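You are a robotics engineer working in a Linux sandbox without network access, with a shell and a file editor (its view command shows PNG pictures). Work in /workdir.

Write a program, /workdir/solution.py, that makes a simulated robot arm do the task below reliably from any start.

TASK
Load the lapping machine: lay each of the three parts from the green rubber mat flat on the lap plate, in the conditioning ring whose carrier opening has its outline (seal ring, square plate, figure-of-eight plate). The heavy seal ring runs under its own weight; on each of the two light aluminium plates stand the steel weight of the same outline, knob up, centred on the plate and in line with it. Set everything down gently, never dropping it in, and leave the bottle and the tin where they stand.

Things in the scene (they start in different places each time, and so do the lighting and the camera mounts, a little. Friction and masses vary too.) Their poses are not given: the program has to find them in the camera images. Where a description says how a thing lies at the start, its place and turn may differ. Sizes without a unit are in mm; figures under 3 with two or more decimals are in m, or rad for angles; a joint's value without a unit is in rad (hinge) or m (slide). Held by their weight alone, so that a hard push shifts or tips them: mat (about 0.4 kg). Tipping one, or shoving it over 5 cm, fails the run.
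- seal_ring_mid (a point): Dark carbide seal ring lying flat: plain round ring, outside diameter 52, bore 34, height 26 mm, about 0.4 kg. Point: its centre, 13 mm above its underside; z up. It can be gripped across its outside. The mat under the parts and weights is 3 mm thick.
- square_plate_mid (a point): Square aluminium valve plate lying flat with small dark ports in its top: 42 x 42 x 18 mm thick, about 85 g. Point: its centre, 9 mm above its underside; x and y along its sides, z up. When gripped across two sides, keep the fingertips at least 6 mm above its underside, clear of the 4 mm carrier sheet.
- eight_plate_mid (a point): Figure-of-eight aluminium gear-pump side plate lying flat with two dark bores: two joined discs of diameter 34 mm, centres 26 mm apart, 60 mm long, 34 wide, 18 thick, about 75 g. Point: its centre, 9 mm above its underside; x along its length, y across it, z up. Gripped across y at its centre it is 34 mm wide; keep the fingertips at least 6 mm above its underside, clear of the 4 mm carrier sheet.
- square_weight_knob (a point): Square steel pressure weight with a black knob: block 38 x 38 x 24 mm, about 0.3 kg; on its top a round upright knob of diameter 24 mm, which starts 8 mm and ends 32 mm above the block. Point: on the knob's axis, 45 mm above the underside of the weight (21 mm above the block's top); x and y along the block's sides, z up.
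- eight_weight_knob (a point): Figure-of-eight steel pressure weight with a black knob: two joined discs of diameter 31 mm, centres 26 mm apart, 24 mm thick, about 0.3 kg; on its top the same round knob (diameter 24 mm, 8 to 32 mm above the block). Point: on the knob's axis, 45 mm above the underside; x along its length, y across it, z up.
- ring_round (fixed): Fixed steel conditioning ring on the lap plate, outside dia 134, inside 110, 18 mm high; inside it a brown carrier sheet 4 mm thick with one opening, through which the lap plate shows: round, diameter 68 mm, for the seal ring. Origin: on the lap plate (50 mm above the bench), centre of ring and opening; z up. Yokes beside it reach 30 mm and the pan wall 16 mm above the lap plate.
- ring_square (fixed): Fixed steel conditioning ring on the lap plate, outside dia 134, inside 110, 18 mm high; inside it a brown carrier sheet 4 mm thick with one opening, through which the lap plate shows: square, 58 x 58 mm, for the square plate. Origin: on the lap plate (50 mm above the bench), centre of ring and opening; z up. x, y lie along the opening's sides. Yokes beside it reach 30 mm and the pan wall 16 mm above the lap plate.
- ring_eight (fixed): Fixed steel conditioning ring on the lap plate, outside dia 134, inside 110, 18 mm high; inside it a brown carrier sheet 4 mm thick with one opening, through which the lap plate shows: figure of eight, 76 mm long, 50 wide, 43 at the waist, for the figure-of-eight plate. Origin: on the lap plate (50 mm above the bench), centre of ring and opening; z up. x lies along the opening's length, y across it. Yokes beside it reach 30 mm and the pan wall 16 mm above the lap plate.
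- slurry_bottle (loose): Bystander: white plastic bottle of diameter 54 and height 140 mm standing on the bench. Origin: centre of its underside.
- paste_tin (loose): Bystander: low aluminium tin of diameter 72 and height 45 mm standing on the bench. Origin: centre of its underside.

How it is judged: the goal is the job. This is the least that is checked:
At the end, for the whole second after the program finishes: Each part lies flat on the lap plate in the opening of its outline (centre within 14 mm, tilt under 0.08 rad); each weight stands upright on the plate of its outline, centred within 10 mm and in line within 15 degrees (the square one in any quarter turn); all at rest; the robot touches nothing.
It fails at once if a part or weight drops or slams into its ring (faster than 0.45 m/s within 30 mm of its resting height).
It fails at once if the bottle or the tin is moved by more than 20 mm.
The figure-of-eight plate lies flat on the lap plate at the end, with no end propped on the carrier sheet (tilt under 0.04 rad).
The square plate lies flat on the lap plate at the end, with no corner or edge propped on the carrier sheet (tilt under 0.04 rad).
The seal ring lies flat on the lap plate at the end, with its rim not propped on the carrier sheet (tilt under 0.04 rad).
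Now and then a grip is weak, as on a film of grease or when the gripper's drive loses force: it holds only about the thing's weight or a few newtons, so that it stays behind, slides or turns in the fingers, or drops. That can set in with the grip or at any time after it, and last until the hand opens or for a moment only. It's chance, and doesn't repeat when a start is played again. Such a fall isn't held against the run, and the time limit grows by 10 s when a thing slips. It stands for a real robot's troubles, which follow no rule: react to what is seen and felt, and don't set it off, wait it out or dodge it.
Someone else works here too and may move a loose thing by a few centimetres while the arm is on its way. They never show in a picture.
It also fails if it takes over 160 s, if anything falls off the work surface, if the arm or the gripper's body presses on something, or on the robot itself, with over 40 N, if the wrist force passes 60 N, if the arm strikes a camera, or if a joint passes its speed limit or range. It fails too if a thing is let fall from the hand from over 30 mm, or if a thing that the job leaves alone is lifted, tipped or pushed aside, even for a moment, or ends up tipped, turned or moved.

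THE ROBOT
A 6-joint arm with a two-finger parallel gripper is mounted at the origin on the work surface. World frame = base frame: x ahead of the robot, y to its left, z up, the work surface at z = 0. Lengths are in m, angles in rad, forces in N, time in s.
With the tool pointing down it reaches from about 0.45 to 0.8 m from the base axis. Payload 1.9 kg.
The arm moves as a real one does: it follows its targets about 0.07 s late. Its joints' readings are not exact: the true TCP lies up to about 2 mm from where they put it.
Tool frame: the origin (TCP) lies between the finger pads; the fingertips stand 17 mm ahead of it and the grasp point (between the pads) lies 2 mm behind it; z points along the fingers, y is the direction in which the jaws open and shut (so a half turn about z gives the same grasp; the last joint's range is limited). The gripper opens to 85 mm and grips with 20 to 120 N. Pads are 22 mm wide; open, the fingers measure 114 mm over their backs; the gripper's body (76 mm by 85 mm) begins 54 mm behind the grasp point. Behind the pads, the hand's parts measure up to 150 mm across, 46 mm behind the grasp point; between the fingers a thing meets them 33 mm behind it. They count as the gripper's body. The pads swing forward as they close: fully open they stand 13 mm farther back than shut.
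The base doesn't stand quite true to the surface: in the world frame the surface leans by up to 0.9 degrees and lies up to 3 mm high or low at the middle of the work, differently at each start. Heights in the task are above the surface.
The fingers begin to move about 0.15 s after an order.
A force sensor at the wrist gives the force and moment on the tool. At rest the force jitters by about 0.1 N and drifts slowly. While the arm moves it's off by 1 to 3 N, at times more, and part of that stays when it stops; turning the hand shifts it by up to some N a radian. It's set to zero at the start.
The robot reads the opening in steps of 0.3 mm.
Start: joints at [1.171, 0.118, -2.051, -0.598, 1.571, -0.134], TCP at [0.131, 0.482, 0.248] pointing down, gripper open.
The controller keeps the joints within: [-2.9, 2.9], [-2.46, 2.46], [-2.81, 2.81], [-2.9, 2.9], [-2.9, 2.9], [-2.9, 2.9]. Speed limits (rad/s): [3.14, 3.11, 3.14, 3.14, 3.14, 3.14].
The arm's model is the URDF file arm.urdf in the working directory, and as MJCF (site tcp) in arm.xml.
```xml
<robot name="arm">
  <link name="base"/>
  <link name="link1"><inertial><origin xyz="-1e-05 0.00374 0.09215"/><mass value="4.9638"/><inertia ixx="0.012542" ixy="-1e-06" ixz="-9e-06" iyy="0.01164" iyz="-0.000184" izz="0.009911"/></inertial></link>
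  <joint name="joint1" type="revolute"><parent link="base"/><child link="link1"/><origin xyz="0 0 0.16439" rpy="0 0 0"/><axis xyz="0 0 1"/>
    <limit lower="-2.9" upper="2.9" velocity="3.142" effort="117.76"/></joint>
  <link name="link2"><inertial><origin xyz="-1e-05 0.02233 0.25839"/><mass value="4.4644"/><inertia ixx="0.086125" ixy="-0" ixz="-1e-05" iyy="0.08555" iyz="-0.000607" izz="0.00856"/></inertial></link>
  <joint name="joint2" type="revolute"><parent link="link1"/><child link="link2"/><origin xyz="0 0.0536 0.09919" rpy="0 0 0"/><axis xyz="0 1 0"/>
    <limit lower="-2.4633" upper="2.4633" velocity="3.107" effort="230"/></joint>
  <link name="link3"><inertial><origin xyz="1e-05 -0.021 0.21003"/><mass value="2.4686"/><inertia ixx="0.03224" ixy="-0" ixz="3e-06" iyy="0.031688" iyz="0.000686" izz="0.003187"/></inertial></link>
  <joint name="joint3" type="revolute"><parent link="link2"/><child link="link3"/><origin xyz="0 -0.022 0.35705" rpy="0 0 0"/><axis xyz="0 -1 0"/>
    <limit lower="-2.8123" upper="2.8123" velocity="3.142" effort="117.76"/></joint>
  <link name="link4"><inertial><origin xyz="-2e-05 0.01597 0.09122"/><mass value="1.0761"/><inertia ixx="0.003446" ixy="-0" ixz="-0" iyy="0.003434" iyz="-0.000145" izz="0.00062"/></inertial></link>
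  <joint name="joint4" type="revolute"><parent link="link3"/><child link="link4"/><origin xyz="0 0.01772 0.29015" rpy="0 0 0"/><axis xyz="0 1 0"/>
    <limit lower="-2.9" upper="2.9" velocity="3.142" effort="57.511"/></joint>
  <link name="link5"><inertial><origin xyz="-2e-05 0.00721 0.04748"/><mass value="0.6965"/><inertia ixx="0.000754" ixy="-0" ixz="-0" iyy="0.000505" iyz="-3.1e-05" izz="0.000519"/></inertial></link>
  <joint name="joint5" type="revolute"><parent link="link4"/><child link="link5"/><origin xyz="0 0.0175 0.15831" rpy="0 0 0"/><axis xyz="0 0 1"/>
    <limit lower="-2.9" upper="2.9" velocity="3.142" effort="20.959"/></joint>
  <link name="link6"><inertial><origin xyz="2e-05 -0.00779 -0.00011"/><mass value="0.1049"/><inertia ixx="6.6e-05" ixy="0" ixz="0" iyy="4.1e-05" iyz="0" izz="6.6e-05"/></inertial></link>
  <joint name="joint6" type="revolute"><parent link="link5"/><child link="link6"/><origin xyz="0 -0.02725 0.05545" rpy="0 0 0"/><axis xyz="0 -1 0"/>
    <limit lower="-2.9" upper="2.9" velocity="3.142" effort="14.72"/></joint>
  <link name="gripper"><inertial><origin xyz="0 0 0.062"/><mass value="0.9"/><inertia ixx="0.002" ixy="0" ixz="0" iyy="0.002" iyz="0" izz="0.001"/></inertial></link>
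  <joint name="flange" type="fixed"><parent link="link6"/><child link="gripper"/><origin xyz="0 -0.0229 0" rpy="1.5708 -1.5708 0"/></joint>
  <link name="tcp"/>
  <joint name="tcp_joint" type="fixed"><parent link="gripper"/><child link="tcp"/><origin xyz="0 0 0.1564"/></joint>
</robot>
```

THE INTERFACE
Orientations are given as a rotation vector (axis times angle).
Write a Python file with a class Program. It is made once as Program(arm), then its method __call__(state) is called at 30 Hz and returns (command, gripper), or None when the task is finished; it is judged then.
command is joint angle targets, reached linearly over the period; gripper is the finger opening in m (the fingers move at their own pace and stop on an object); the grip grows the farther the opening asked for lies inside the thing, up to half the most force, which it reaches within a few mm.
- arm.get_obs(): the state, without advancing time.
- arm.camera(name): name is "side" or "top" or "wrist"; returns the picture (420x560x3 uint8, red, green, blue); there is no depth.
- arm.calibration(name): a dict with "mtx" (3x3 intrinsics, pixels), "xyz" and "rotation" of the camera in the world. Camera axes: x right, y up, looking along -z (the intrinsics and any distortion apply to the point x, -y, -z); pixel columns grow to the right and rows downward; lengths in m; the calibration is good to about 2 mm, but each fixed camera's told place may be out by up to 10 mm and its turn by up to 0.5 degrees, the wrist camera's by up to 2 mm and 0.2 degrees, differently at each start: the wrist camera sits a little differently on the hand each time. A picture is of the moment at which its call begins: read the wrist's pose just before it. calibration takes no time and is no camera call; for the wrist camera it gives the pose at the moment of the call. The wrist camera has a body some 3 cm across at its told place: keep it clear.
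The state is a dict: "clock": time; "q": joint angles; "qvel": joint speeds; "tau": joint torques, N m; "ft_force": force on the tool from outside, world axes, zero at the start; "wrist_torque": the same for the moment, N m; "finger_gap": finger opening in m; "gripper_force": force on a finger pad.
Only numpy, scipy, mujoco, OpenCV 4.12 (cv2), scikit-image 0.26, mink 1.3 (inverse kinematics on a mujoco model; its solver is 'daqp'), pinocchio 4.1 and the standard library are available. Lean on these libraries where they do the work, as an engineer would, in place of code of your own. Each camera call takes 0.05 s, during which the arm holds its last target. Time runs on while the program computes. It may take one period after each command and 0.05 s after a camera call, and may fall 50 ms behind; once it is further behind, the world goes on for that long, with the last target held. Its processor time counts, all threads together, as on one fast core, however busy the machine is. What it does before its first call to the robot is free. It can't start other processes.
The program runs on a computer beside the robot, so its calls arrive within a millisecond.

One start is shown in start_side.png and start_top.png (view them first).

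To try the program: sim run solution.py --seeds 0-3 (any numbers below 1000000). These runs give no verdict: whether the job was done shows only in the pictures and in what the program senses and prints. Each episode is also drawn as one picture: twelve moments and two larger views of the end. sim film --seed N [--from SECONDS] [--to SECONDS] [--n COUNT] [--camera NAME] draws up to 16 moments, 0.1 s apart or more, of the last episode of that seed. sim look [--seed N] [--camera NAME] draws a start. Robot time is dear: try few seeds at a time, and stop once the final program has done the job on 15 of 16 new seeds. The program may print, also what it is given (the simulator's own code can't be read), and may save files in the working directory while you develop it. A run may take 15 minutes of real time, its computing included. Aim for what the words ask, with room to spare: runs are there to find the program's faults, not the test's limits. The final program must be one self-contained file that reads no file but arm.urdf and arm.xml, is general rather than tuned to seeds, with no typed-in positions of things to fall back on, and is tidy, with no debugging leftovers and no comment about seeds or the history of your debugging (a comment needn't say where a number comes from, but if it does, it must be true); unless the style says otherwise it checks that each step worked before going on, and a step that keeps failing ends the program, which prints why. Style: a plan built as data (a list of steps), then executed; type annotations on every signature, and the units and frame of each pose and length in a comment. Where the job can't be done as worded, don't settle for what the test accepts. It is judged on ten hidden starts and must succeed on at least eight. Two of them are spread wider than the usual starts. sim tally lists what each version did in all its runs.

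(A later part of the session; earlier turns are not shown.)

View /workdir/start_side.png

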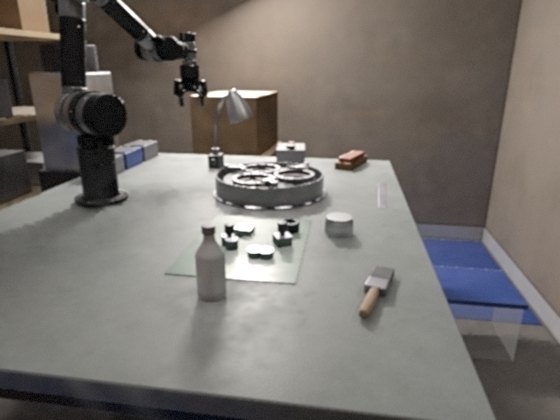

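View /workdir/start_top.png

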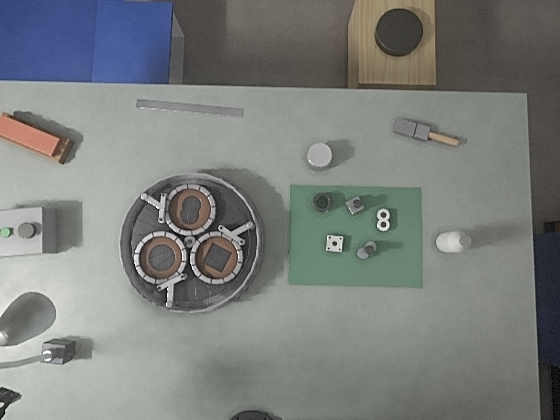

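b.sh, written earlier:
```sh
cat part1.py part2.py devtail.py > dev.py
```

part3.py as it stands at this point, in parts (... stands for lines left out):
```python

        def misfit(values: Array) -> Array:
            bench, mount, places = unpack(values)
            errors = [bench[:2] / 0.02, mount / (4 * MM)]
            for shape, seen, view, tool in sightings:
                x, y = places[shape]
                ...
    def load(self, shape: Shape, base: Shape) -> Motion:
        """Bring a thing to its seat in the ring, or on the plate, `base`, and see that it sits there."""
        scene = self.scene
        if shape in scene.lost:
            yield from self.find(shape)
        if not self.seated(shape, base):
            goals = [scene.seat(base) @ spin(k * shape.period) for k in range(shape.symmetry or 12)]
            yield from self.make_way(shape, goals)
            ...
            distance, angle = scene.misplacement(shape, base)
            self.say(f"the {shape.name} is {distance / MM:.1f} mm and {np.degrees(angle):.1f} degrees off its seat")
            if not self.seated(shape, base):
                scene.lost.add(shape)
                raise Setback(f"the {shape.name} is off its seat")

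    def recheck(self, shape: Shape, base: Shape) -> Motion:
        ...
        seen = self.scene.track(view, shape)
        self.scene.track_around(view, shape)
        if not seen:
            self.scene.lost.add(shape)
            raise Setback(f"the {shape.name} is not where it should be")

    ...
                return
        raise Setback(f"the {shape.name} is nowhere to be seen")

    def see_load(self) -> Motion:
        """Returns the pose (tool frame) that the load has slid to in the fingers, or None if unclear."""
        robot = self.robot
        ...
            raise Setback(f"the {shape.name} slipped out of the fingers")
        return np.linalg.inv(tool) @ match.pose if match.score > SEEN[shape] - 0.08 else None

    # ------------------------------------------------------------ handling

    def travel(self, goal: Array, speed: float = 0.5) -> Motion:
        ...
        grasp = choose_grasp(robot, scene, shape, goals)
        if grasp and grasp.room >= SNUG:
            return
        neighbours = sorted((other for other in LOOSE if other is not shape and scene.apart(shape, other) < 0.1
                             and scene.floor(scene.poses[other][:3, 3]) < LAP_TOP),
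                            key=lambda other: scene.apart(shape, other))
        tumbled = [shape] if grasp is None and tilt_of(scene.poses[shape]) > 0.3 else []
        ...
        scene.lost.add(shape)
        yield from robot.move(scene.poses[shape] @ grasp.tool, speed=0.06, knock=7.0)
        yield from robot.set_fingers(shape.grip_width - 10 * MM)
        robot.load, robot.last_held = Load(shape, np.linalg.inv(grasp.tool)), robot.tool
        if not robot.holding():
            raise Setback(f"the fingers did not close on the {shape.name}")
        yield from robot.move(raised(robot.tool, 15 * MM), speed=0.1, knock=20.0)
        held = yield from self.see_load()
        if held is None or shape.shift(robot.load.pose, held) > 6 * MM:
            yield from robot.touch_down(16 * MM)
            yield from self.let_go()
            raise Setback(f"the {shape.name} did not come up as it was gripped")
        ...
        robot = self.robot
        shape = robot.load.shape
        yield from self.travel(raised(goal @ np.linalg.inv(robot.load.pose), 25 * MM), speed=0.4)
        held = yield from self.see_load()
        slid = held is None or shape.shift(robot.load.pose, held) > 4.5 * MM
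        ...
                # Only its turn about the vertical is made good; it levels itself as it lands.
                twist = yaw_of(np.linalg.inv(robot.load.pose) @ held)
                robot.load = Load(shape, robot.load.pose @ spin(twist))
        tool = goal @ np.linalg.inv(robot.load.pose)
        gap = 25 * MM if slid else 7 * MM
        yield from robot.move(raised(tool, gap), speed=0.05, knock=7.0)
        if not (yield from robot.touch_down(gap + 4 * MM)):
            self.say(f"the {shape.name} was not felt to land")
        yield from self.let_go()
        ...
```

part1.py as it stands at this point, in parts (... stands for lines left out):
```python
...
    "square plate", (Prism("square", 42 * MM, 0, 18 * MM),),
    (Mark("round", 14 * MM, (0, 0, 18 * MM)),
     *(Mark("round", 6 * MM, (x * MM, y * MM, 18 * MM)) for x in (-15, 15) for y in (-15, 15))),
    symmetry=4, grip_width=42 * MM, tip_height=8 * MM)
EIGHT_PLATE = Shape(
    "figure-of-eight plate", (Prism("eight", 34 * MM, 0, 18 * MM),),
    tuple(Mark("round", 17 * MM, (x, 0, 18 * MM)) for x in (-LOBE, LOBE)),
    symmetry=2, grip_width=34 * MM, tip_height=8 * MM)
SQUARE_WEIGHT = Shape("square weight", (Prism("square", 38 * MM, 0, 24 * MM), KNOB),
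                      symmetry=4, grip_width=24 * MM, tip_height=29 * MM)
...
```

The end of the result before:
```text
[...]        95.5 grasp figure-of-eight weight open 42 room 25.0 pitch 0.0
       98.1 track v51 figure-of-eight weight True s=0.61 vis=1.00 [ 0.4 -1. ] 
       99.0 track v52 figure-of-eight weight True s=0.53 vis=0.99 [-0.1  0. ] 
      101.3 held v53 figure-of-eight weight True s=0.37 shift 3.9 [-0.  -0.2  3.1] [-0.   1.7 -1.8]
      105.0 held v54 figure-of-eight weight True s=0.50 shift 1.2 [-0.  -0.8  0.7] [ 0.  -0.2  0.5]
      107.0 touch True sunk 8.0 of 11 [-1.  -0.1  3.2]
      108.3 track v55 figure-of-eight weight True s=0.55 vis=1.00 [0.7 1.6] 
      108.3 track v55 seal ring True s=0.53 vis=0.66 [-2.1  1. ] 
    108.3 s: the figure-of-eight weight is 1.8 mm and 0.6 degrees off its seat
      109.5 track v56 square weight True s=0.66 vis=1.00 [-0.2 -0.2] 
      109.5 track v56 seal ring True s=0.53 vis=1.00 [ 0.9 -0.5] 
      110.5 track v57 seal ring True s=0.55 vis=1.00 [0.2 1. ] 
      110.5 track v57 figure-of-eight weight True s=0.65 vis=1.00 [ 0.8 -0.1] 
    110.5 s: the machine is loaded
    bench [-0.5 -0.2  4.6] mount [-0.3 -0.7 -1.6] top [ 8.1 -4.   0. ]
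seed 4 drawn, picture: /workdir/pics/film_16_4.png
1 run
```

```bash
cd /workdir; cat > t8.py <<'E'
exec(open('off.py').read())
import glob,re
txt=open('o1.txt').read().split('seed ')
res={}
for blk in txt:
    m=re.search(r'tag (\d+)',blk)
    if not m: continue
    tag=m[1];dz=[float(x) for x in re.findall(r'touch True dz (\S+)',blk)]
    R=pickle.load(open(f'old/run_{tag}.pk','rb'));V=[]
    for p,c,u,t in R['views'][:7]:
        v=View(p,c);v.usable=u;V.append(v);v.Rc=Rotation.from_rotvec(c['rotation']).as_matrix()
    P={}
    for e in R['ev']: P.setdefault(SH[e[1]],e[4])
    for r in RINGS: P[r]=R['poses'][r.name]
    S=[]
    RT=np.array([[0,.9481,.3181],[1,0,0],[0,.3181,-.9481]])
    zs={}
    for s,p in P.items():
        vs=V[1:4] if s in RINGS else V[4:7]
        zs[s]=fit(vs,s,p,LEVEL).pose[2,3]
        for v in vs:
            q=fit([v],s,p,RESTING);T=np.eye(4);T[:3,:3]=v.Rc@RT.T
            if q.merit>SEEN[s]: S.append(Sighting(s,q.pose,v,T))
    src=open('part3.py').read()
    for pr in (0.02,0.04,0.08,0.3):
        g=dict(globals());exec(src.replace('bench[:2] / 0.02',f'bench[:2] / {pr}').replace('mount / (4 * MM)',f'mount / {pr/5}'),g)
        sc=g['Scene']();sc.poses=dict(P);mt=sc.adjust(S);d=sc.bench-R['bench']
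        out=[]
        for s,ring,z in zip((SEAL,SQUARE_PLATE,EIGHT_PLATE,SQUARE_WEIGHT,EIGHT_WEIGHT),(ROUND_RING,SQUARE_RING,EIGHT_RING,SQUARE_RING,EIGHT_RING),dz):
            if z<5: out.append(z-1e3*(d[:2]@(P[ring][:2,3]-P[s][:2,3])))
        res.setdefault(pr,[]).extend(out);print(tag,pr,sc.bench*1e3,mt*1e3,np.round(out,1))
for k,v in res.items(): print(k,np.mean(v),np.std(v),min(v),max(v))
E
OMP_NUM_THREADS=1 python3 t8.py
```

```text
471514 0.02 [-0.6868 -0.1321  0.9606] [0.5802 0.6402 0.    ] [-0.3 -0.9  0.2 -0.6  1.7]
471514 0.04 [-2.2923 -0.2903  1.9882] [0.5984 0.6391 0.    ] [-0.2 -0.8  0.1 -0.5  1.5]
471514 0.08 [-5.36   -0.4592  3.6761] [0.6065 0.6378 0.    ] [ 0.  -0.8 -0.1 -0.3  1.1]
471514 0.3 [-9.0842 -0.6309  5.6832] [0.6122 0.6365 0.    ] [ 0.2 -0.7 -0.5 -0.1  0.5]
468132 0.02 [ 1.1673  5.2684 -0.4986] [ 1.1157 -1.8305  0.    ] [2.7 1.6]
468132 0.04 [ 2.7214  8.6628 -0.8848] [ 1.1481 -1.8466  0.    ] [1.3 0.3]
468132 0.08 [ 5.2772 10.1251 -2.1257] [ 1.1565 -1.8522  0.    ] [ 0.6 -0.3]
468132 0.3 [ 9.1974 10.2411 -4.1476] [ 1.1627 -1.8556  0.    ] [ 0.6 -0.3]
465738 0.02 [ 0.5909  1.8443 -2.2021] [-0.3484 -0.6811  0.    ] [1.2 2.1 1.9 2.3]
465738 0.04 [ 1.8673  2.685  -3.0321] [-0.3626 -0.6823  0.    ] [0.9 1.5 1.3 1.9]
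465738 0.08 [ 4.6154  2.9314 -4.5772] [-0.3657 -0.6832  0.    ] [0.8 1.2 1.2 1.6]
465738 0.3 [ 8.8298  2.866  -6.892 ] [-0.3645 -0.6846  0.    ] [0.9 1.  1.3 1.3]
469034 0.02 [0.037  0.6155 1.8571] [-0.4434 -0.5831  0.    ] [-1.9 -0.7 -3.4 -1.5 -1.6]
469034 0.04 [0.0154 0.8904 1.7364] [-0.4578 -0.5838  0.    ] [-2.  -0.8 -3.5 -1.7 -1.7]
469034 0.08 [-0.0752  1.007   1.7487] [-0.4618 -0.5839  0.    ] [-2.  -0.8 -3.6 -1.8 -1.8]
469034 0.3 [-0.2097  1.0594  1.8104] [-0.4631 -0.5839  0.    ] [-2.  -0.9 -3.6 -1.8 -1.8]
468786 0.02 [ 1.0561  9.8381 -0.1231] [-1.6127 -1.6846  0.    ] [2.5 0.2 0.3 1.5 1.3]
468786 0.04 [ 1.2333 13.0771 -0.8081] [-1.6837 -1.6797  0.    ] [ 0.7 -0.8 -0.5 -0.3  0.1]
468786 0.08 [ 0.653  14.6051 -0.7091] [-1.711  -1.6766  0.    ] [-0.2 -1.1 -0.9 -1.  -0.4]
468786 0.3 [-0.357  15.3774 -0.2378] [-1.7224 -1.6746  0.    ] [-0.7 -1.1 -1.2 -1.2 -0.6]
506802 0.02 [0.0759 1.9183 4.0411] [-0.1789 -1.2097  0.    ] [ 0.3 -1.6 -1.3 -0.5 -1.6]
506802 0.04 [-0.5004  3.0249  4.3404] [-0.1864 -1.2146  0.    ] [-0.3 -2.1 -1.6 -0.9 -1.8]
506802 0.08 [-2.0683  3.8076  5.1854] [-0.1918 -1.2149  0.    ] [-0.7 -2.5 -1.7 -1.2 -1.7]
506802 0.3 [-4.404   4.5044  6.452 ] [-0.1969 -1.2137  0.    ] [-1.  -2.8 -1.7 -1.3 -1.5]
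443787 0.02 [ 1.3125 12.5425  4.1948] [ 0.2623 -0.3905  0.    ] [ 0.  -0.6  0.6  0.6  1.3]
443787 0.04 [ 2.4812 15.3258  3.255 ] [ 0.2486 -0.3917  0.    ] [-1.2 -2.7 -1.4 -1.2 -0. ]
443787 0.08 [ 4.0527 16.4154  2.2293] [ 0.2403 -0.3914  0.    ] [-1.6 -3.5 -2.4 -1.9 -0.7]
443787 0.3 [ 6.0215 16.6991  1.0832] [ 0.2374 -0.3916  0.    ] [-1.7 -3.7 -2.9 -2.2 -1.1]
496698 0.02 [-0.2081  0.7873  2.719 ] [ 0.3553 -0.9105  0.    ] [ 3.1 -1.2 -0.6 -0.3 -0.8]
496698 0.04 [-0.39    1.1252  3.0318] [ 0.3722 -0.919   0.    ] [ 2.9 -1.3 -0.8 -0.4 -1. ]
496698 0.08 [-0.6052  1.2484  3.1937] [ 0.3763 -0.9211  0.    ] [ 2.8 -1.4 -0.9 -0.5 -1.1]
496698 0.3 [-0.7964  1.2747  3.3035] [ 0.3774 -0.9217  0.    ] [ 2.8 -1.4 -0.9 -0.5 -1.1]
0.02 0.16844369595601288 1.4947798895630207 -3.3576811395437898 3.122472852763347
0.04 -0.47144825067166657 1.3482591431878967 -3.543890230332952 2.9257401781046073
0.08 -0.7598498460876035 1.3506893990854087 -3.613891483284392 2.8276047274980214
0.3 -0.8777162749842522 1.359218582479944 -3.68396407495419 2.780912901584761
```

```bash
cd /workdir; python3 - <<'E'
s=open('part3.py').read()
s=s.replace("bench[:2] / 0.02, mount / (4 * MM)","bench[:2] / 0.06, mount / 0.01")
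a=s.index("    def see_load(");b=s.index("    # ------------------------------------------------------------ handling")
s=s[:a]+'''    def see_grip(self, shape: Shape, grasp: Grasp) -> Motion:
        """Note how a thing that still stands on its support sits between the closed fingers."""
        robot = self.robot
        robot.load, robot.last_held = Load(shape, np.linalg.inv(grasp.tool)), robot.tool
        if not robot.holding():
            raise Setback(f"the fingers did not close on the {shape.name}")
        view, tool = yield from robot.look(settle=0)
        match = fit([view], shape, tool @ robot.load.pose, RESTING)
        if match.score > SEEN[shape] and shape.shift(tool @ robot.load.pose, match.pose) < 5 * MM:
            robot.load = Load(shape, np.linalg.inv(tool) @ match.pose)

    def see_slide(self) -> Motion:
        """Returns whether the load has shifted in the fingers, and its turn (rad) about its own axis."""
        robot = self.robot
        view, tool = yield from robot.look(settle=0.1)
        if not robot.holding():
            raise Setback(f"the {robot.load.shape.name} slipped out of the fingers")
        shape, gripped = robot.load.shape, tool @ robot.load.pose
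        # Flat pads leave it free to sink, and to turn about the jaws' axis and about its own.
        freedom = np.kron(np.eye(2), tool[:3, :3]) @ np.diag([1e-6, 0.002, 0.01, 1e-6, 0.1, 0.2])
        still = fit([view], shape, gripped, np.diag([2e-4] * 3 + [4e-3] * 3), radii=(2,))
        best = fit([view], shape, gripped, freedom)
        if best.score < SEEN[shape] + 0.1:
            turns = (-0.35, 0, 0.35) if KNOB in shape.prisms else (0,)
            for depth, turn in itertools.product(np.arange(0, shape.height - shape.tip_height, 6 * MM), turns):
                other = fit([view], shape, raised(gripped, -depth) @ spin(turn), freedom, (7, 4, 2))
                best = max(best, other, key=lambda match: match.score)
        if best.score < SEEN[shape] - 0.1:
            return True, 0.0
        pixels = [view.project(transform(pose, shape.hull)) for pose in (gripped, best.pose)]
        shifted = best.score > still.score + 0.1 and np.abs(pixels[0] - pixels[1]).max() > 4
        return shifted, yaw_of(np.linalg.inv(gripped) @ best.pose) * shifted

'''+s[b:]
s=s.replace('''        robot.load, robot.last_held = Load(shape, np.linalg.inv(grasp.tool)), robot.tool
        if not robot.holding():
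            raise Setback(f"the fingers did not close on the {shape.name}")
        yield from robot.move(raised(robot.tool, 15 * MM), speed=0.1, knock=20.0)
        held = yield from self.see_load()
        if held is None or shape.shift(robot.load.pose, held) > 6 * MM:
''','''        yield from self.see_grip(shape, grasp)
        yield from robot.move(raised(robot.tool, 15 * MM), speed=0.1, knock=20.0)
        shifted, _ = yield from self.see_slide()
        if shifted:
''')
a=s.index("        held = yield from self.see_load()");b=s.index("        tool = goal @ np.linalg.inv(robot.load.pose)\n")
s=s[:a]+'''        slid, turn = yield from self.see_slide()
        if slid:
            # Its turn is made good here; it levels itself as it lands.
            self.say(f"the {shape.name} has shifted in the fingers")
            robot.load = Load(shape, robot.load.pose @ spin(turn))
'''+s[b:]
s=s.replace("gap + 4 * MM","gap + 6 * MM")
s=s.replace('''        scene.lost.add(shape)
        yield from robot.move(scene.poses[shape] @ grasp.tool''','''        scene.lost.add(shape)  # until it is seen to have been set down
        yield from robot.move(scene.poses[shape] @ grasp.tool''')
s=s.replace("if other is not shape and scene.apart(shape, other) < 0.1\n","if other is not shape and scene.apart(shape, other) < 0.1\n")
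s=s.replace('''        if shape in scene.lost:
            yield from self.find(shape)
''','''        for thing in LOOSE:
            if thing in scene.lost:
                yield from self.find(thing)
''')
open('part3.py','w').write(s)
s=open('part1.py').read()
s=s.replace("grip_width=42 * MM, tip_height=8 ","grip_width=42 * MM, tip_height=8.5 ").replace("grip_width=34 * MM, tip_height=8 ","grip_width=34 * MM, tip_height=8.5 ")
open('part1.py','w').write(s)
s=open('devtail.py').read()
a=s.index("_sl=");b=s.index("_td=")
s=s[:a]+'''_sl=Loader.see_slide
def sl(s):
    h=yield from _sl(s);v,tool=s.robot.lastlook;L=s.robot.load
    print(f'  {now():5.1f} held v{v.idx} {L.shape.name} {h[0]} {np.degrees(h[1]):.1f} s={rate([v],L.shape,tool@L.pose).score:.2f}')
    REC['ev'].append(('held',L.shape.name,v.idx,tool@L.pose,tool@L.pose,tool));return h
Loader.see_slide=sl
_sg=Loader.see_grip
def sg(s,sh,g):
    yield from _sg(s,sh,g);v,tool=s.robot.lastlook;L=s.robot.load;D=L.pose@g.tool
    print(f'  {now():5.1f} grip v{v.idx} {sh.name} s={rate([v],sh,tool@L.pose).score:.2f}',(L.pose-np.linalg.inv(g.tool))[:3,3]*1e3,round(np.degrees(yaw_of(D)),1))
    REC['ev'].append(('held',sh.name,v.idx,tool@L.pose,tool@L.pose,tool))
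Loader.see_grip=sg
'''+s[b:]
open('devtail.py','w').write(s)
E
cat > inject.py <<'E'

_Q=Program
class Program(_Q):
    """development only: opens the fingers once or twice in mid-carry"""
    def __init__(s,arm):
        super().__init__(arm);s.rng=np.random.default_rng(s.tag+SALT);s.until=-1
        s.todo={LOOSE[i]:s.rng.uniform(*SPAN) for i in s.rng.choice(WHO,NDROP,replace=False)}
    def __call__(s,st):
        r=super().__call__(st);L=s.robot.load
        if r is not None and L and L.shape in s.todo and s.robot.tool[2,3]>.1:
            sc=s.loader.scene
            if np.linalg.norm(s.robot.tool[:2,3]-sc.poses[PAN][:2,3])<s.todo[L.shape]:
                print(f'  {now():5.1f} INJECT',L.shape.name,s.todo.pop(L.shape));s.until=st['clock']+.2;s.w=L.shape.grip_width+.003
        if r is not None and st['clock']<s.until: r=r[0],s.w
        return r
E
sh b.sh; (cat dev.py; echo "SALT=0;SPAN=(.13,.33);WHO=[0,1,2,3,4];NDROP=2"; cat inject.py) > inj.py; sim run inj.py --seeds 10-13 > o3.txt; grep -v -E "track.*True|note|printed|drawn" o3.txt; grep MOVED o3.txt
```

```text
seed 10: ran (80.46 s, 12.84 s of it while the program computed)
  peaks (forces smoothed over 0.04 s; joint_speed as a share of its limit): {'wrist_N': 9.4, 'joint_speed': 0.67}
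    tag 508116
       18.6 touch True sunk 7.3 of 15 [-4.7  1.1  8.4]
       19.3 grasp seal ring open 70 room 25.0 pitch 0.0
       19.3 grasp seal ring open 70 room 25.0 pitch 0.0
       22.1 track v10 square plate False s=0.62 vis=0.59 [0. 0.] 
       23.7 grip v11 seal ring s=0.63 [ 0.4 -0.4  0. ] 0.0
       24.2 held v12 seal ring False 0.0 s=0.59
       27.9 held v13 seal ring False -0.0 s=0.49
       29.7 touch True sunk 6.8 of 13 [-1.6 -0.7  6.4]
     31.0 s: the seal ring is 0.7 mm and 0.0 degrees off its seat
       31.0 grasp square plate open 60 room 25.0 pitch 0.0
       31.0 grasp square plate open 60 room 25.0 pitch 0.0
       36.5 grip v18 square plate s=0.83 [ 0.  -0.2 -0. ] -0.2
       37.0 held v19 square plate False -0.0 s=0.82
       40.5 held v20 square plate False 0.0 s=0.78
       42.3 touch True sunk 7.4 of 13 [-1.7 -0.4  9.8]
     43.6 s: the square plate is 1.3 mm and 0.0 degrees off its seat
       43.6 grasp figure-of-eight plate open 52 room 12.5 pitch 0.0
       43.6 grasp figure-of-eight plate open 52 room 12.5 pitch 0.0
       48.9 grip v25 figure-of-eight plate s=0.82 [-0.5 -0.2 -0. ] 0.0
       49.4 held v26 figure-of-eight plate False 0.0 s=0.76
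       50.7 INJECT figure-of-eight plate 0.2550648116986719
       50.9 WEAK 16.194827556610107 0.033768
     51.1 s: load figure-of-eight plate -> eight ring, attempt 1: the figure-of-eight plate slipped out of the fingers
       55.1 recognise [27, 28, 29] figure-of-eight plate True 0.51 [593.5 -85.3   5.5]
     55.1 s: found the figure-of-eight plate, tilted by 10 degrees
       55.1 grasp figure-of-eight plate open 52 room 9.7 pitch 0.0
       55.1 grasp figure-of-eight plate open 52 room 9.7 pitch 0.0
       59.2 track v31 figure-of-eight plate False s=0.35 vis=1.00 [0. 0.] 
     59.2 s: load figure-of-eight plate -> eight ring, attempt 2: the figure-of-eight plate is not where it should be
       62.4 recognise [32, 33, 34] figure-of-eight plate True 0.51 [594.4 -83.5   5.6]
     62.4 s: found the figure-of-eight plate, tilted by 7 degrees
       62.4 grasp figure-of-eight plate open 52 room 12.3 pitch 0.0
       62.4 grasp figure-of-eight plate open 52 room 12.3 pitch 0.0
       65.8 track v36 figure-of-eight plate False s=0.48 vis=1.00 [0. 0.] 
     65.8 s: load figure-of-eight plate -> eight ring, attempt 3: the figure-of-eight plate is not where it should be
       68.9 recognise [37, 38, 39] figure-of-eight plate True 0.52 [594.4 -83.5   5.6]
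     68.9 s: found the figure-of-eight plate, tilted by 7 degrees
       68.9 grasp figure-of-eight plate open 52 room 12.6 pitch 0.0
       68.9 grasp figure-of-eight plate open 52 room 12.6 pitch 0.0
       72.5 track v41 figure-of-eight plate False s=0.47 vis=1.00 [0. 0.] 
     72.5 s: load figure-of-eight plate -> eight ring, attempt 4: the figure-of-eight plate is not where it should be
       75.7 recognise [42, 43, 44] figure-of-eight plate True 0.52 [594.4 -83.4   5.6]
     75.7 s: found the figure-of-eight plate, tilted by 7 degrees
       75.7 grasp figure-of-eight plate open 52 room 12.6 pitch 0.0
       75.7 grasp figure-of-eight plate open 52 room 12.6 pitch 0.0
       79.0 track v46 figure-of-eight plate False s=0.47 vis=1.00 [0. 0.] 
     79.0 s: load figure-of-eight plate -> eight ring, attempt 5: the figure-of-eight plate is not where it should be
     79.0 s: stopped, because 'load figure-of-eight plate -> eight ring' failed 5 times
    bench [-3.8  5.7  4.9] mount [ 0.9  0.8 -0.7] top [ 2.6 -1.3  0. ]
seed 11: ran (72.93 s, 4.68 s of it while the program computed)
  peaks (forces smoothed over 0.04 s; joint_speed as a share of its limit): {'wrist_N': 10.34, 'joint_speed': 0.61}
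    tag 456146
       18.5 touch True sunk 8.9 of 15 [-4.   2.2  9.7]
       19.2 grasp seal ring open 70 room 25.0 pitch 0.0
       19.2 grasp seal ring open 70 room 25.0 pitch 0.0
       21.7 track v10 figure-of-eight weight False s=0.58 vis=0.55 [0. 0.] 
       23.4 grip v11 seal ring s=0.31 [0. 0. 0.] -0.0
       23.8 held v12 seal ring True 0.0 s=0.34
       24.2 WEAK 37.684045135974884 0.051188000000000004
       25.0 touch True sunk 8.3 of 16 [-1.5  0.9  4.8]
     26.1 s: load seal ring -> round ring, attempt 1: the seal ring did not come up as it was gripped
       29.1 recognise [13, 14, 15] seal ring True 0.56 [ 483.2 -137.2    0.6]
     29.1 s: found the seal ring, tilted by 0 degrees
       29.1 grasp seal ring open 70 room 25.0 pitch 0.0
       29.1 grasp seal ring open 70 room 25.0 pitch 0.0
       33.5 grip v19 seal ring s=0.31 [0. 0. 0.] -0.0
       33.9 held v20 seal ring False 0.0 s=0.34
       36.2 held v21 seal ring False 0.0 s=0.33
       37.9 touch True sunk 6.3 of 13 [-1.7 -0.   6.2]
     39.3 s: the seal ring is 1.4 mm and 0.0 degrees off its seat
       39.3 grasp square plate open 60 room 25.0 pitch 0.0
       39.3 grasp square plate open 60 room 25.0 pitch 0.0
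       43.5 grip v26 square plate s=0.63 [ 0.6 -1.5 -0. ] 0.9
       44.0 held v27 square plate False 0.0 s=0.59
       45.2 INJECT square plate 0.17003107963362002
       45.4 WEAK 17.464030981063843 0.04154
     45.6 s: load square plate -> square ring, attempt 1: the square plate slipped out of the fingers
     45.8 s: load square plate -> square ring, attempt 2: the square plate slipped out of the fingers
       50.0 recognise [28, 29, 30] square plate True 0.8 [629.6 133.   46.4]
     50.0 s: found the square plate, tilted by 0 degrees
       50.0 grasp square plate open 54 room 4.4 pitch 0.0
       50.0 grasp square plate open 54 room 4.4 pitch 0.0
       54.3 grip v34 square plate s=0.67 [-0.5 -1.5 -0. ] 0.3
       54.8 held v35 square plate False 0.0 s=0.65
       55.7 held v36 square plate False 0.0 s=0.67
       57.5 touch True sunk 7.5 of 13 [-1.6  0.   7.7]
     58.9 s: the square plate is 1.0 mm and 0.2 degrees off its seat
       58.9 grasp figure-of-eight plate open 52 room 25.0 pitch 0.0
       58.9 grasp figure-of-eight plate open 52 room 25.0 pitch 0.0
       64.4 grip v41 figure-of-eight plate s=0.79 [ 0.1 -1.5  0. ] 0.4
       64.8 held v42 figure-of-eight plate False 0.0 s=0.74
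       66.4 INJECT figure-of-eight plate 0.31241533224573914
       66.6 WEAK 18.21346342563629 0.0335
     66.8 s: load figure-of-eight plate -> eight ring, attempt 1: the figure-of-eight plate slipped out of the fingers
     67.0 s: load figure-of-eight plate -> eight ring, attempt 2: the figure-of-eight plate slipped out of the fingers
       70.8 recognise [43, 44, 45] figure-of-eight plate True 0.84 [596.  -43.1   0.3]
     70.8 s: found the figure-of-eight plate, tilted by 10 degrees
       70.8 grasp figure-of-eight plate None
       70.8 grasp figure-of-eight plate None
     70.8 s: load figure-of-eight plate -> eight ring, attempt 3: there is no room to grip the figure-of-eight plate
       70.8 grasp figure-of-eight plate None
       70.8 grasp figure-of-eight plate None
     70.8 s: load figure-of-eight plate -> eight ring, attempt 4: there is no room to grip the figure-of-eight plate
       70.8 grasp figure-of-eight plate None
       70.8 grasp figure-of-eight plate None
     70.8 s: load figure-of-eight plate -> eight ring, attempt 5: there is no room to grip the figure-of-eight plate
     70.8 s: stopped, because 'load figure-of-eight plate -> eight ring' failed 5 times
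    bench [ 2.9 -6.1 -4.6] mount [ 1.6 -2.3  0.9] top [11.7 -0.6  0. ]
seed 12: ran (64.88 s, 3.3 s of it while the program computed)
  peaks (forces smoothed over 0.04 s; joint_speed as a share of its limit): {'wrist_N': 11.1, 'joint_speed': 0.58}
    tag 464079
       18.3 touch True sunk 6.9 of 15 [-5.1  4.9 10.8]
       19.0 grasp seal ring open 70 room 21.5 pitch 0.0
       19.0 grasp seal ring open 70 room 21.5 pitch 0.0
       23.6 grip v11 seal ring s=0.46 [ 0.3 -0.5 -0. ] 0.0
       24.1 held v12 seal ring False -0.0 s=0.46
       24.3 WEAK 31.862095934338868 0.049312
     24.5 s: load seal ring -> round ring, attempt 1: the seal ring slipped out of the fingers
       28.5 recognise [13, 14, 15] seal ring True 0.54 [ 526.3 -144.2    7.8]
     28.5 s: found the seal ring, tilted by 8 degrees
       28.5 grasp seal ring open 70 room 25.0 pitch 0.0
       28.5 grasp seal ring open 70 room 25.0 pitch 0.0
       32.8 grip v19 seal ring s=0.40 [ 0.2 -0.2  0. ] 0.0
       33.2 held v20 seal ring False -0.0 s=0.41
       36.0 held v21 seal ring False -0.0 s=0.44
       37.4 touch True sunk 2.0 of 13 [-1.2 -0.3  2. ]
     38.7 s: the seal ring is 1.8 mm and 0.0 degrees off its seat
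       38.7 grasp square plate open 60 room 25.0 pitch 0.0
       38.7 grasp square plate open 60 room 25.0 pitch 0.0
       43.4 grip v26 square plate s=0.76 [-0.2 -0.3 -0. ] 0.9
       43.8 held v27 square plate False 0.0 s=0.71
       46.9 held v28 square plate False 0.0 s=0.77
       49.0 touch True sunk 10.2 of 13 [-1.9  0.   9.5]
       50.3 track v29 seal ring False s=0.30 vis=0.53 [0. 0.] 
     50.3 s: the square plate is 2.9 mm and 0.1 degrees off its seat
       50.3 grasp figure-of-eight plate open 52 room 25.0 pitch 0.0
       50.3 grasp figure-of-eight plate open 52 room 25.0 pitch 0.0
       55.6 grip v33 figure-of-eight plate s=0.77 [-0.1 -0.3 -0. ] 0.2
       56.1 held v34 figure-of-eight plate False 0.0 s=0.75
       58.4 INJECT figure-of-eight plate 0.2707055024569177
       58.6 WEAK 17.95019030570984 0.0335
     58.8 s: load figure-of-eight plate -> eight ring, attempt 1: the figure-of-eight plate slipped out of the fingers
     59.0 s: load figure-of-eight plate -> eight ring, attempt 2: the figure-of-eight plate slipped out of the fingers
       62.9 recognise [35, 36, 37] figure-of-eight plate True 0.86 [532.5  -5.4   2.2]
     62.9 s: found the figure-of-eight plate, tilted by 0 degrees
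       62.9 grasp figure-of-eight plate None
       62.9 grasp figure-of-eight plate None
     62.9 s: load figure-of-eight plate -> eight ring, attempt 3: there is no room to grip the figure-of-eight plate
       62.9 grasp figure-of-eight plate None
       62.9 grasp figure-of-eight plate None
     62.9 s: load figure-of-eight plate -> eight ring, attempt 4: there is no room to grip the figure-of-eight plate
       62.9 grasp figure-of-eight plate None
       62.9 grasp figure-of-eight plate None
     62.9 s: load figure-of-eight plate -> eight ring, attempt 5: there is no room to grip the figure-of-eight plate
     62.9 s: stopped, because 'load figure-of-eight plate -> eight ring' failed 5 times
    bench [ 2.  -2.9  1.1] mount [-1.  -0.6 -1.1] top [ 0.3 -8.7  0. ]
seed 13: ran (110.14 s, 10.29 s of it while the program computed)
  peaks (forces smoothed over 0.04 s; joint_speed as a share of its limit): {'wrist_N': 13.58, 'joint_speed': 0.76}
    tag 503404
       19.0 touch True sunk 12.7 of 15 [-2.2  3.   5.9]
       19.7 grasp seal ring open 70 room 25.0 pitch 0.0
       19.7 grasp seal ring open 70 room 25.0 pitch 0.0
       23.9 grip v11 seal ring s=0.31 [0. 0. 0.] -0.0
       24.3 held v12 seal ring True -0.0 s=0.32
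       26.1 touch True sunk 14.5 of 16 [-0.6  0.6  0.2]
     27.2 s: load seal ring -> round ring, attempt 1: the seal ring did not come up as it was gripped
       30.2 recognise [13, 14, 15] seal ring True 0.57 [ 580.2 -265.6    0.4]
     30.2 s: found the seal ring, tilted by 5 degrees
       30.2 grasp seal ring open 70 room 25.0 pitch 0.0
       30.2 grasp seal ring open 70 room 25.0 pitch 0.0
       34.8 grip v19 seal ring s=0.50 [ 0.4 -1.7  0.2] -0.0
       35.2 held v20 seal ring False -0.0 s=0.50
       38.4 held v21 seal ring False -0.0 s=0.49
       40.1 touch True sunk 6.7 of 13 [-0.4  0.3  1.3]
     41.5 s: the seal ring is 1.0 mm and 0.0 degrees off its seat
       41.5 grasp square plate open 60 room 25.0 pitch 0.0
       41.5 grasp square plate open 60 room 25.0 pitch 0.0
       46.2 grip v26 square plate s=0.60 [ 0.5 -1.3  0. ] 1.5
       46.6 held v27 square plate False 0.0 s=0.56
       49.8 held v28 square plate False 0.0 s=0.63
       51.6 touch True sunk 7.0 of 13 [-0.4  0.1  5. ]
     52.9 s: the square plate is 0.5 mm and 0.5 degrees off its seat
       52.9 grasp figure-of-eight plate open 52 room 25.0 pitch 0.0
       52.9 grasp figure-of-eight plate open 52 room 25.0 pitch 0.0
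       55.4 track v31 tin False s=0.07 vis=0.59 [0. 0.] 
       57.8 grip v33 figure-of-eight plate s=0.59 [ 0.3 -1.6  0. ] 0.5
       58.2 held v34 figure-of-eight plate False 0.0 s=0.56
       60.8 held v35 figure-of-eight plate False 0.0 s=0.64
       62.5 touch True sunk 6.0 of 13 [-0.7  0.3  7.1]
       63.8 track v36 seal ring False s=0.14 vis=0.78 [0. 0.] 
     63.8 s: the figure-of-eight plate is 0.1 mm and 0.2 degrees off its seat
       65.2 grasp square weight open 42 room 25.0 pitch 0.0
       65.2 grasp square weight open 42 room 25.0 pitch 0.0
       71.1 grip v41 square weight s=0.45 [ 0.3 -0.7  0. ] -1.9
       71.6 held v42 square weight True -0.7 s=0.36
       73.4 touch True sunk 14.9 of 16 [-0.4  1.1  3.8]
     74.5 s: load square weight -> square plate, attempt 1: the square weight did not come up as it was gripped
       77.4 recognise [43, 44, 45] square weight True 0.75 [ 493.2 -309.2   -0.5]
     77.4 s: found the square weight, tilted by 1 degrees
       77.4 grasp square weight open 42 room 25.0 pitch 0.0
       77.4 grasp square weight open 42 room 25.0 pitch 0.0
       81.6 grip v49 square weight s=0.54 [-0.3 -1.6  0. ] 1.3
       82.1 held v50 square weight False 0.0 s=0.44
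       84.1 INJECT square weight 0.21374015426703635
       84.2 WEAK 6.443633437156677 0.023852
     84.5 s: load square weight -> square plate, attempt 2: the square weight slipped out of the fingers
     84.7 s: load square weight -> square plate, attempt 3: the square weight slipped out of the fingers
       88.5 recognise [51, 52, 53] square weight False 0.08 [549.   80.5  50.7]
       92.9 recognise [54, 55, 56] square weight False 0.07 [549.   80.5  50.7]
       97.9 recognise [57, 58, 59] square weight False 0.01 [549.   80.5  50.7]
      102.4 recognise [60, 61, 62] square weight True 0.36 [578.1 255.5  70.9]
    102.4 s: found the square weight, tilted by 13 degrees
      102.4 grasp square weight open 42 room 25.0 pitch 0.0
      102.4 grasp square weight open 42 room 25.0 pitch 0.0
    105.1 s: the square weight or a neighbour has moved
      105.1 grasp square weight open 42 room 25.0 pitch 0.0
    105.6 s: load square weight -> square plate, attempt 4: the arm cannot follow the move
      105.6 grasp square weight open 42 room 25.0 pitch 0.0
      105.6 grasp square weight open 42 room 25.0 pitch 0.0
    106.5 s: the square weight or a neighbour has moved
      106.5 grasp square weight open 42 room 25.0 pitch 0.0
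    107.4 s: the square weight or a neighbour has moved
      107.4 grasp square weight open 42 room 25.0 pitch 0.0
    108.3 s: the square weight or a neighbour has moved
      108.3 grasp square weight open 42 room 25.0 pitch 0.0
    108.8 s: load square weight -> square plate, attempt 5: the arm cannot follow the move
    108.8 s: stopped, because 'load square weight -> square plate' failed 5 times
    bench [-0.2  2.1  0.6] mount [-0.5 -2.4  4.7] top [-5.5 -7.1  0. ]
4 run
       65.2 track v38 tin True s=0.50 vis=1.00 [ 6.6 -2.4] MOVED
      105.1 track v64 square weight True s=0.42 vis=1.00 [19.8 11.7] MOVED
      106.5 track v66 square weight True s=0.65 vis=1.00 [-16.9  -7.2] MOVED
      107.4 track v67 square weight True s=0.53 vis=1.00 [-4.2 10.2] MOVED
      108.3 track v68 square weight True s=0.42 vis=1.00 [20.9 -1.7] MOVED
```

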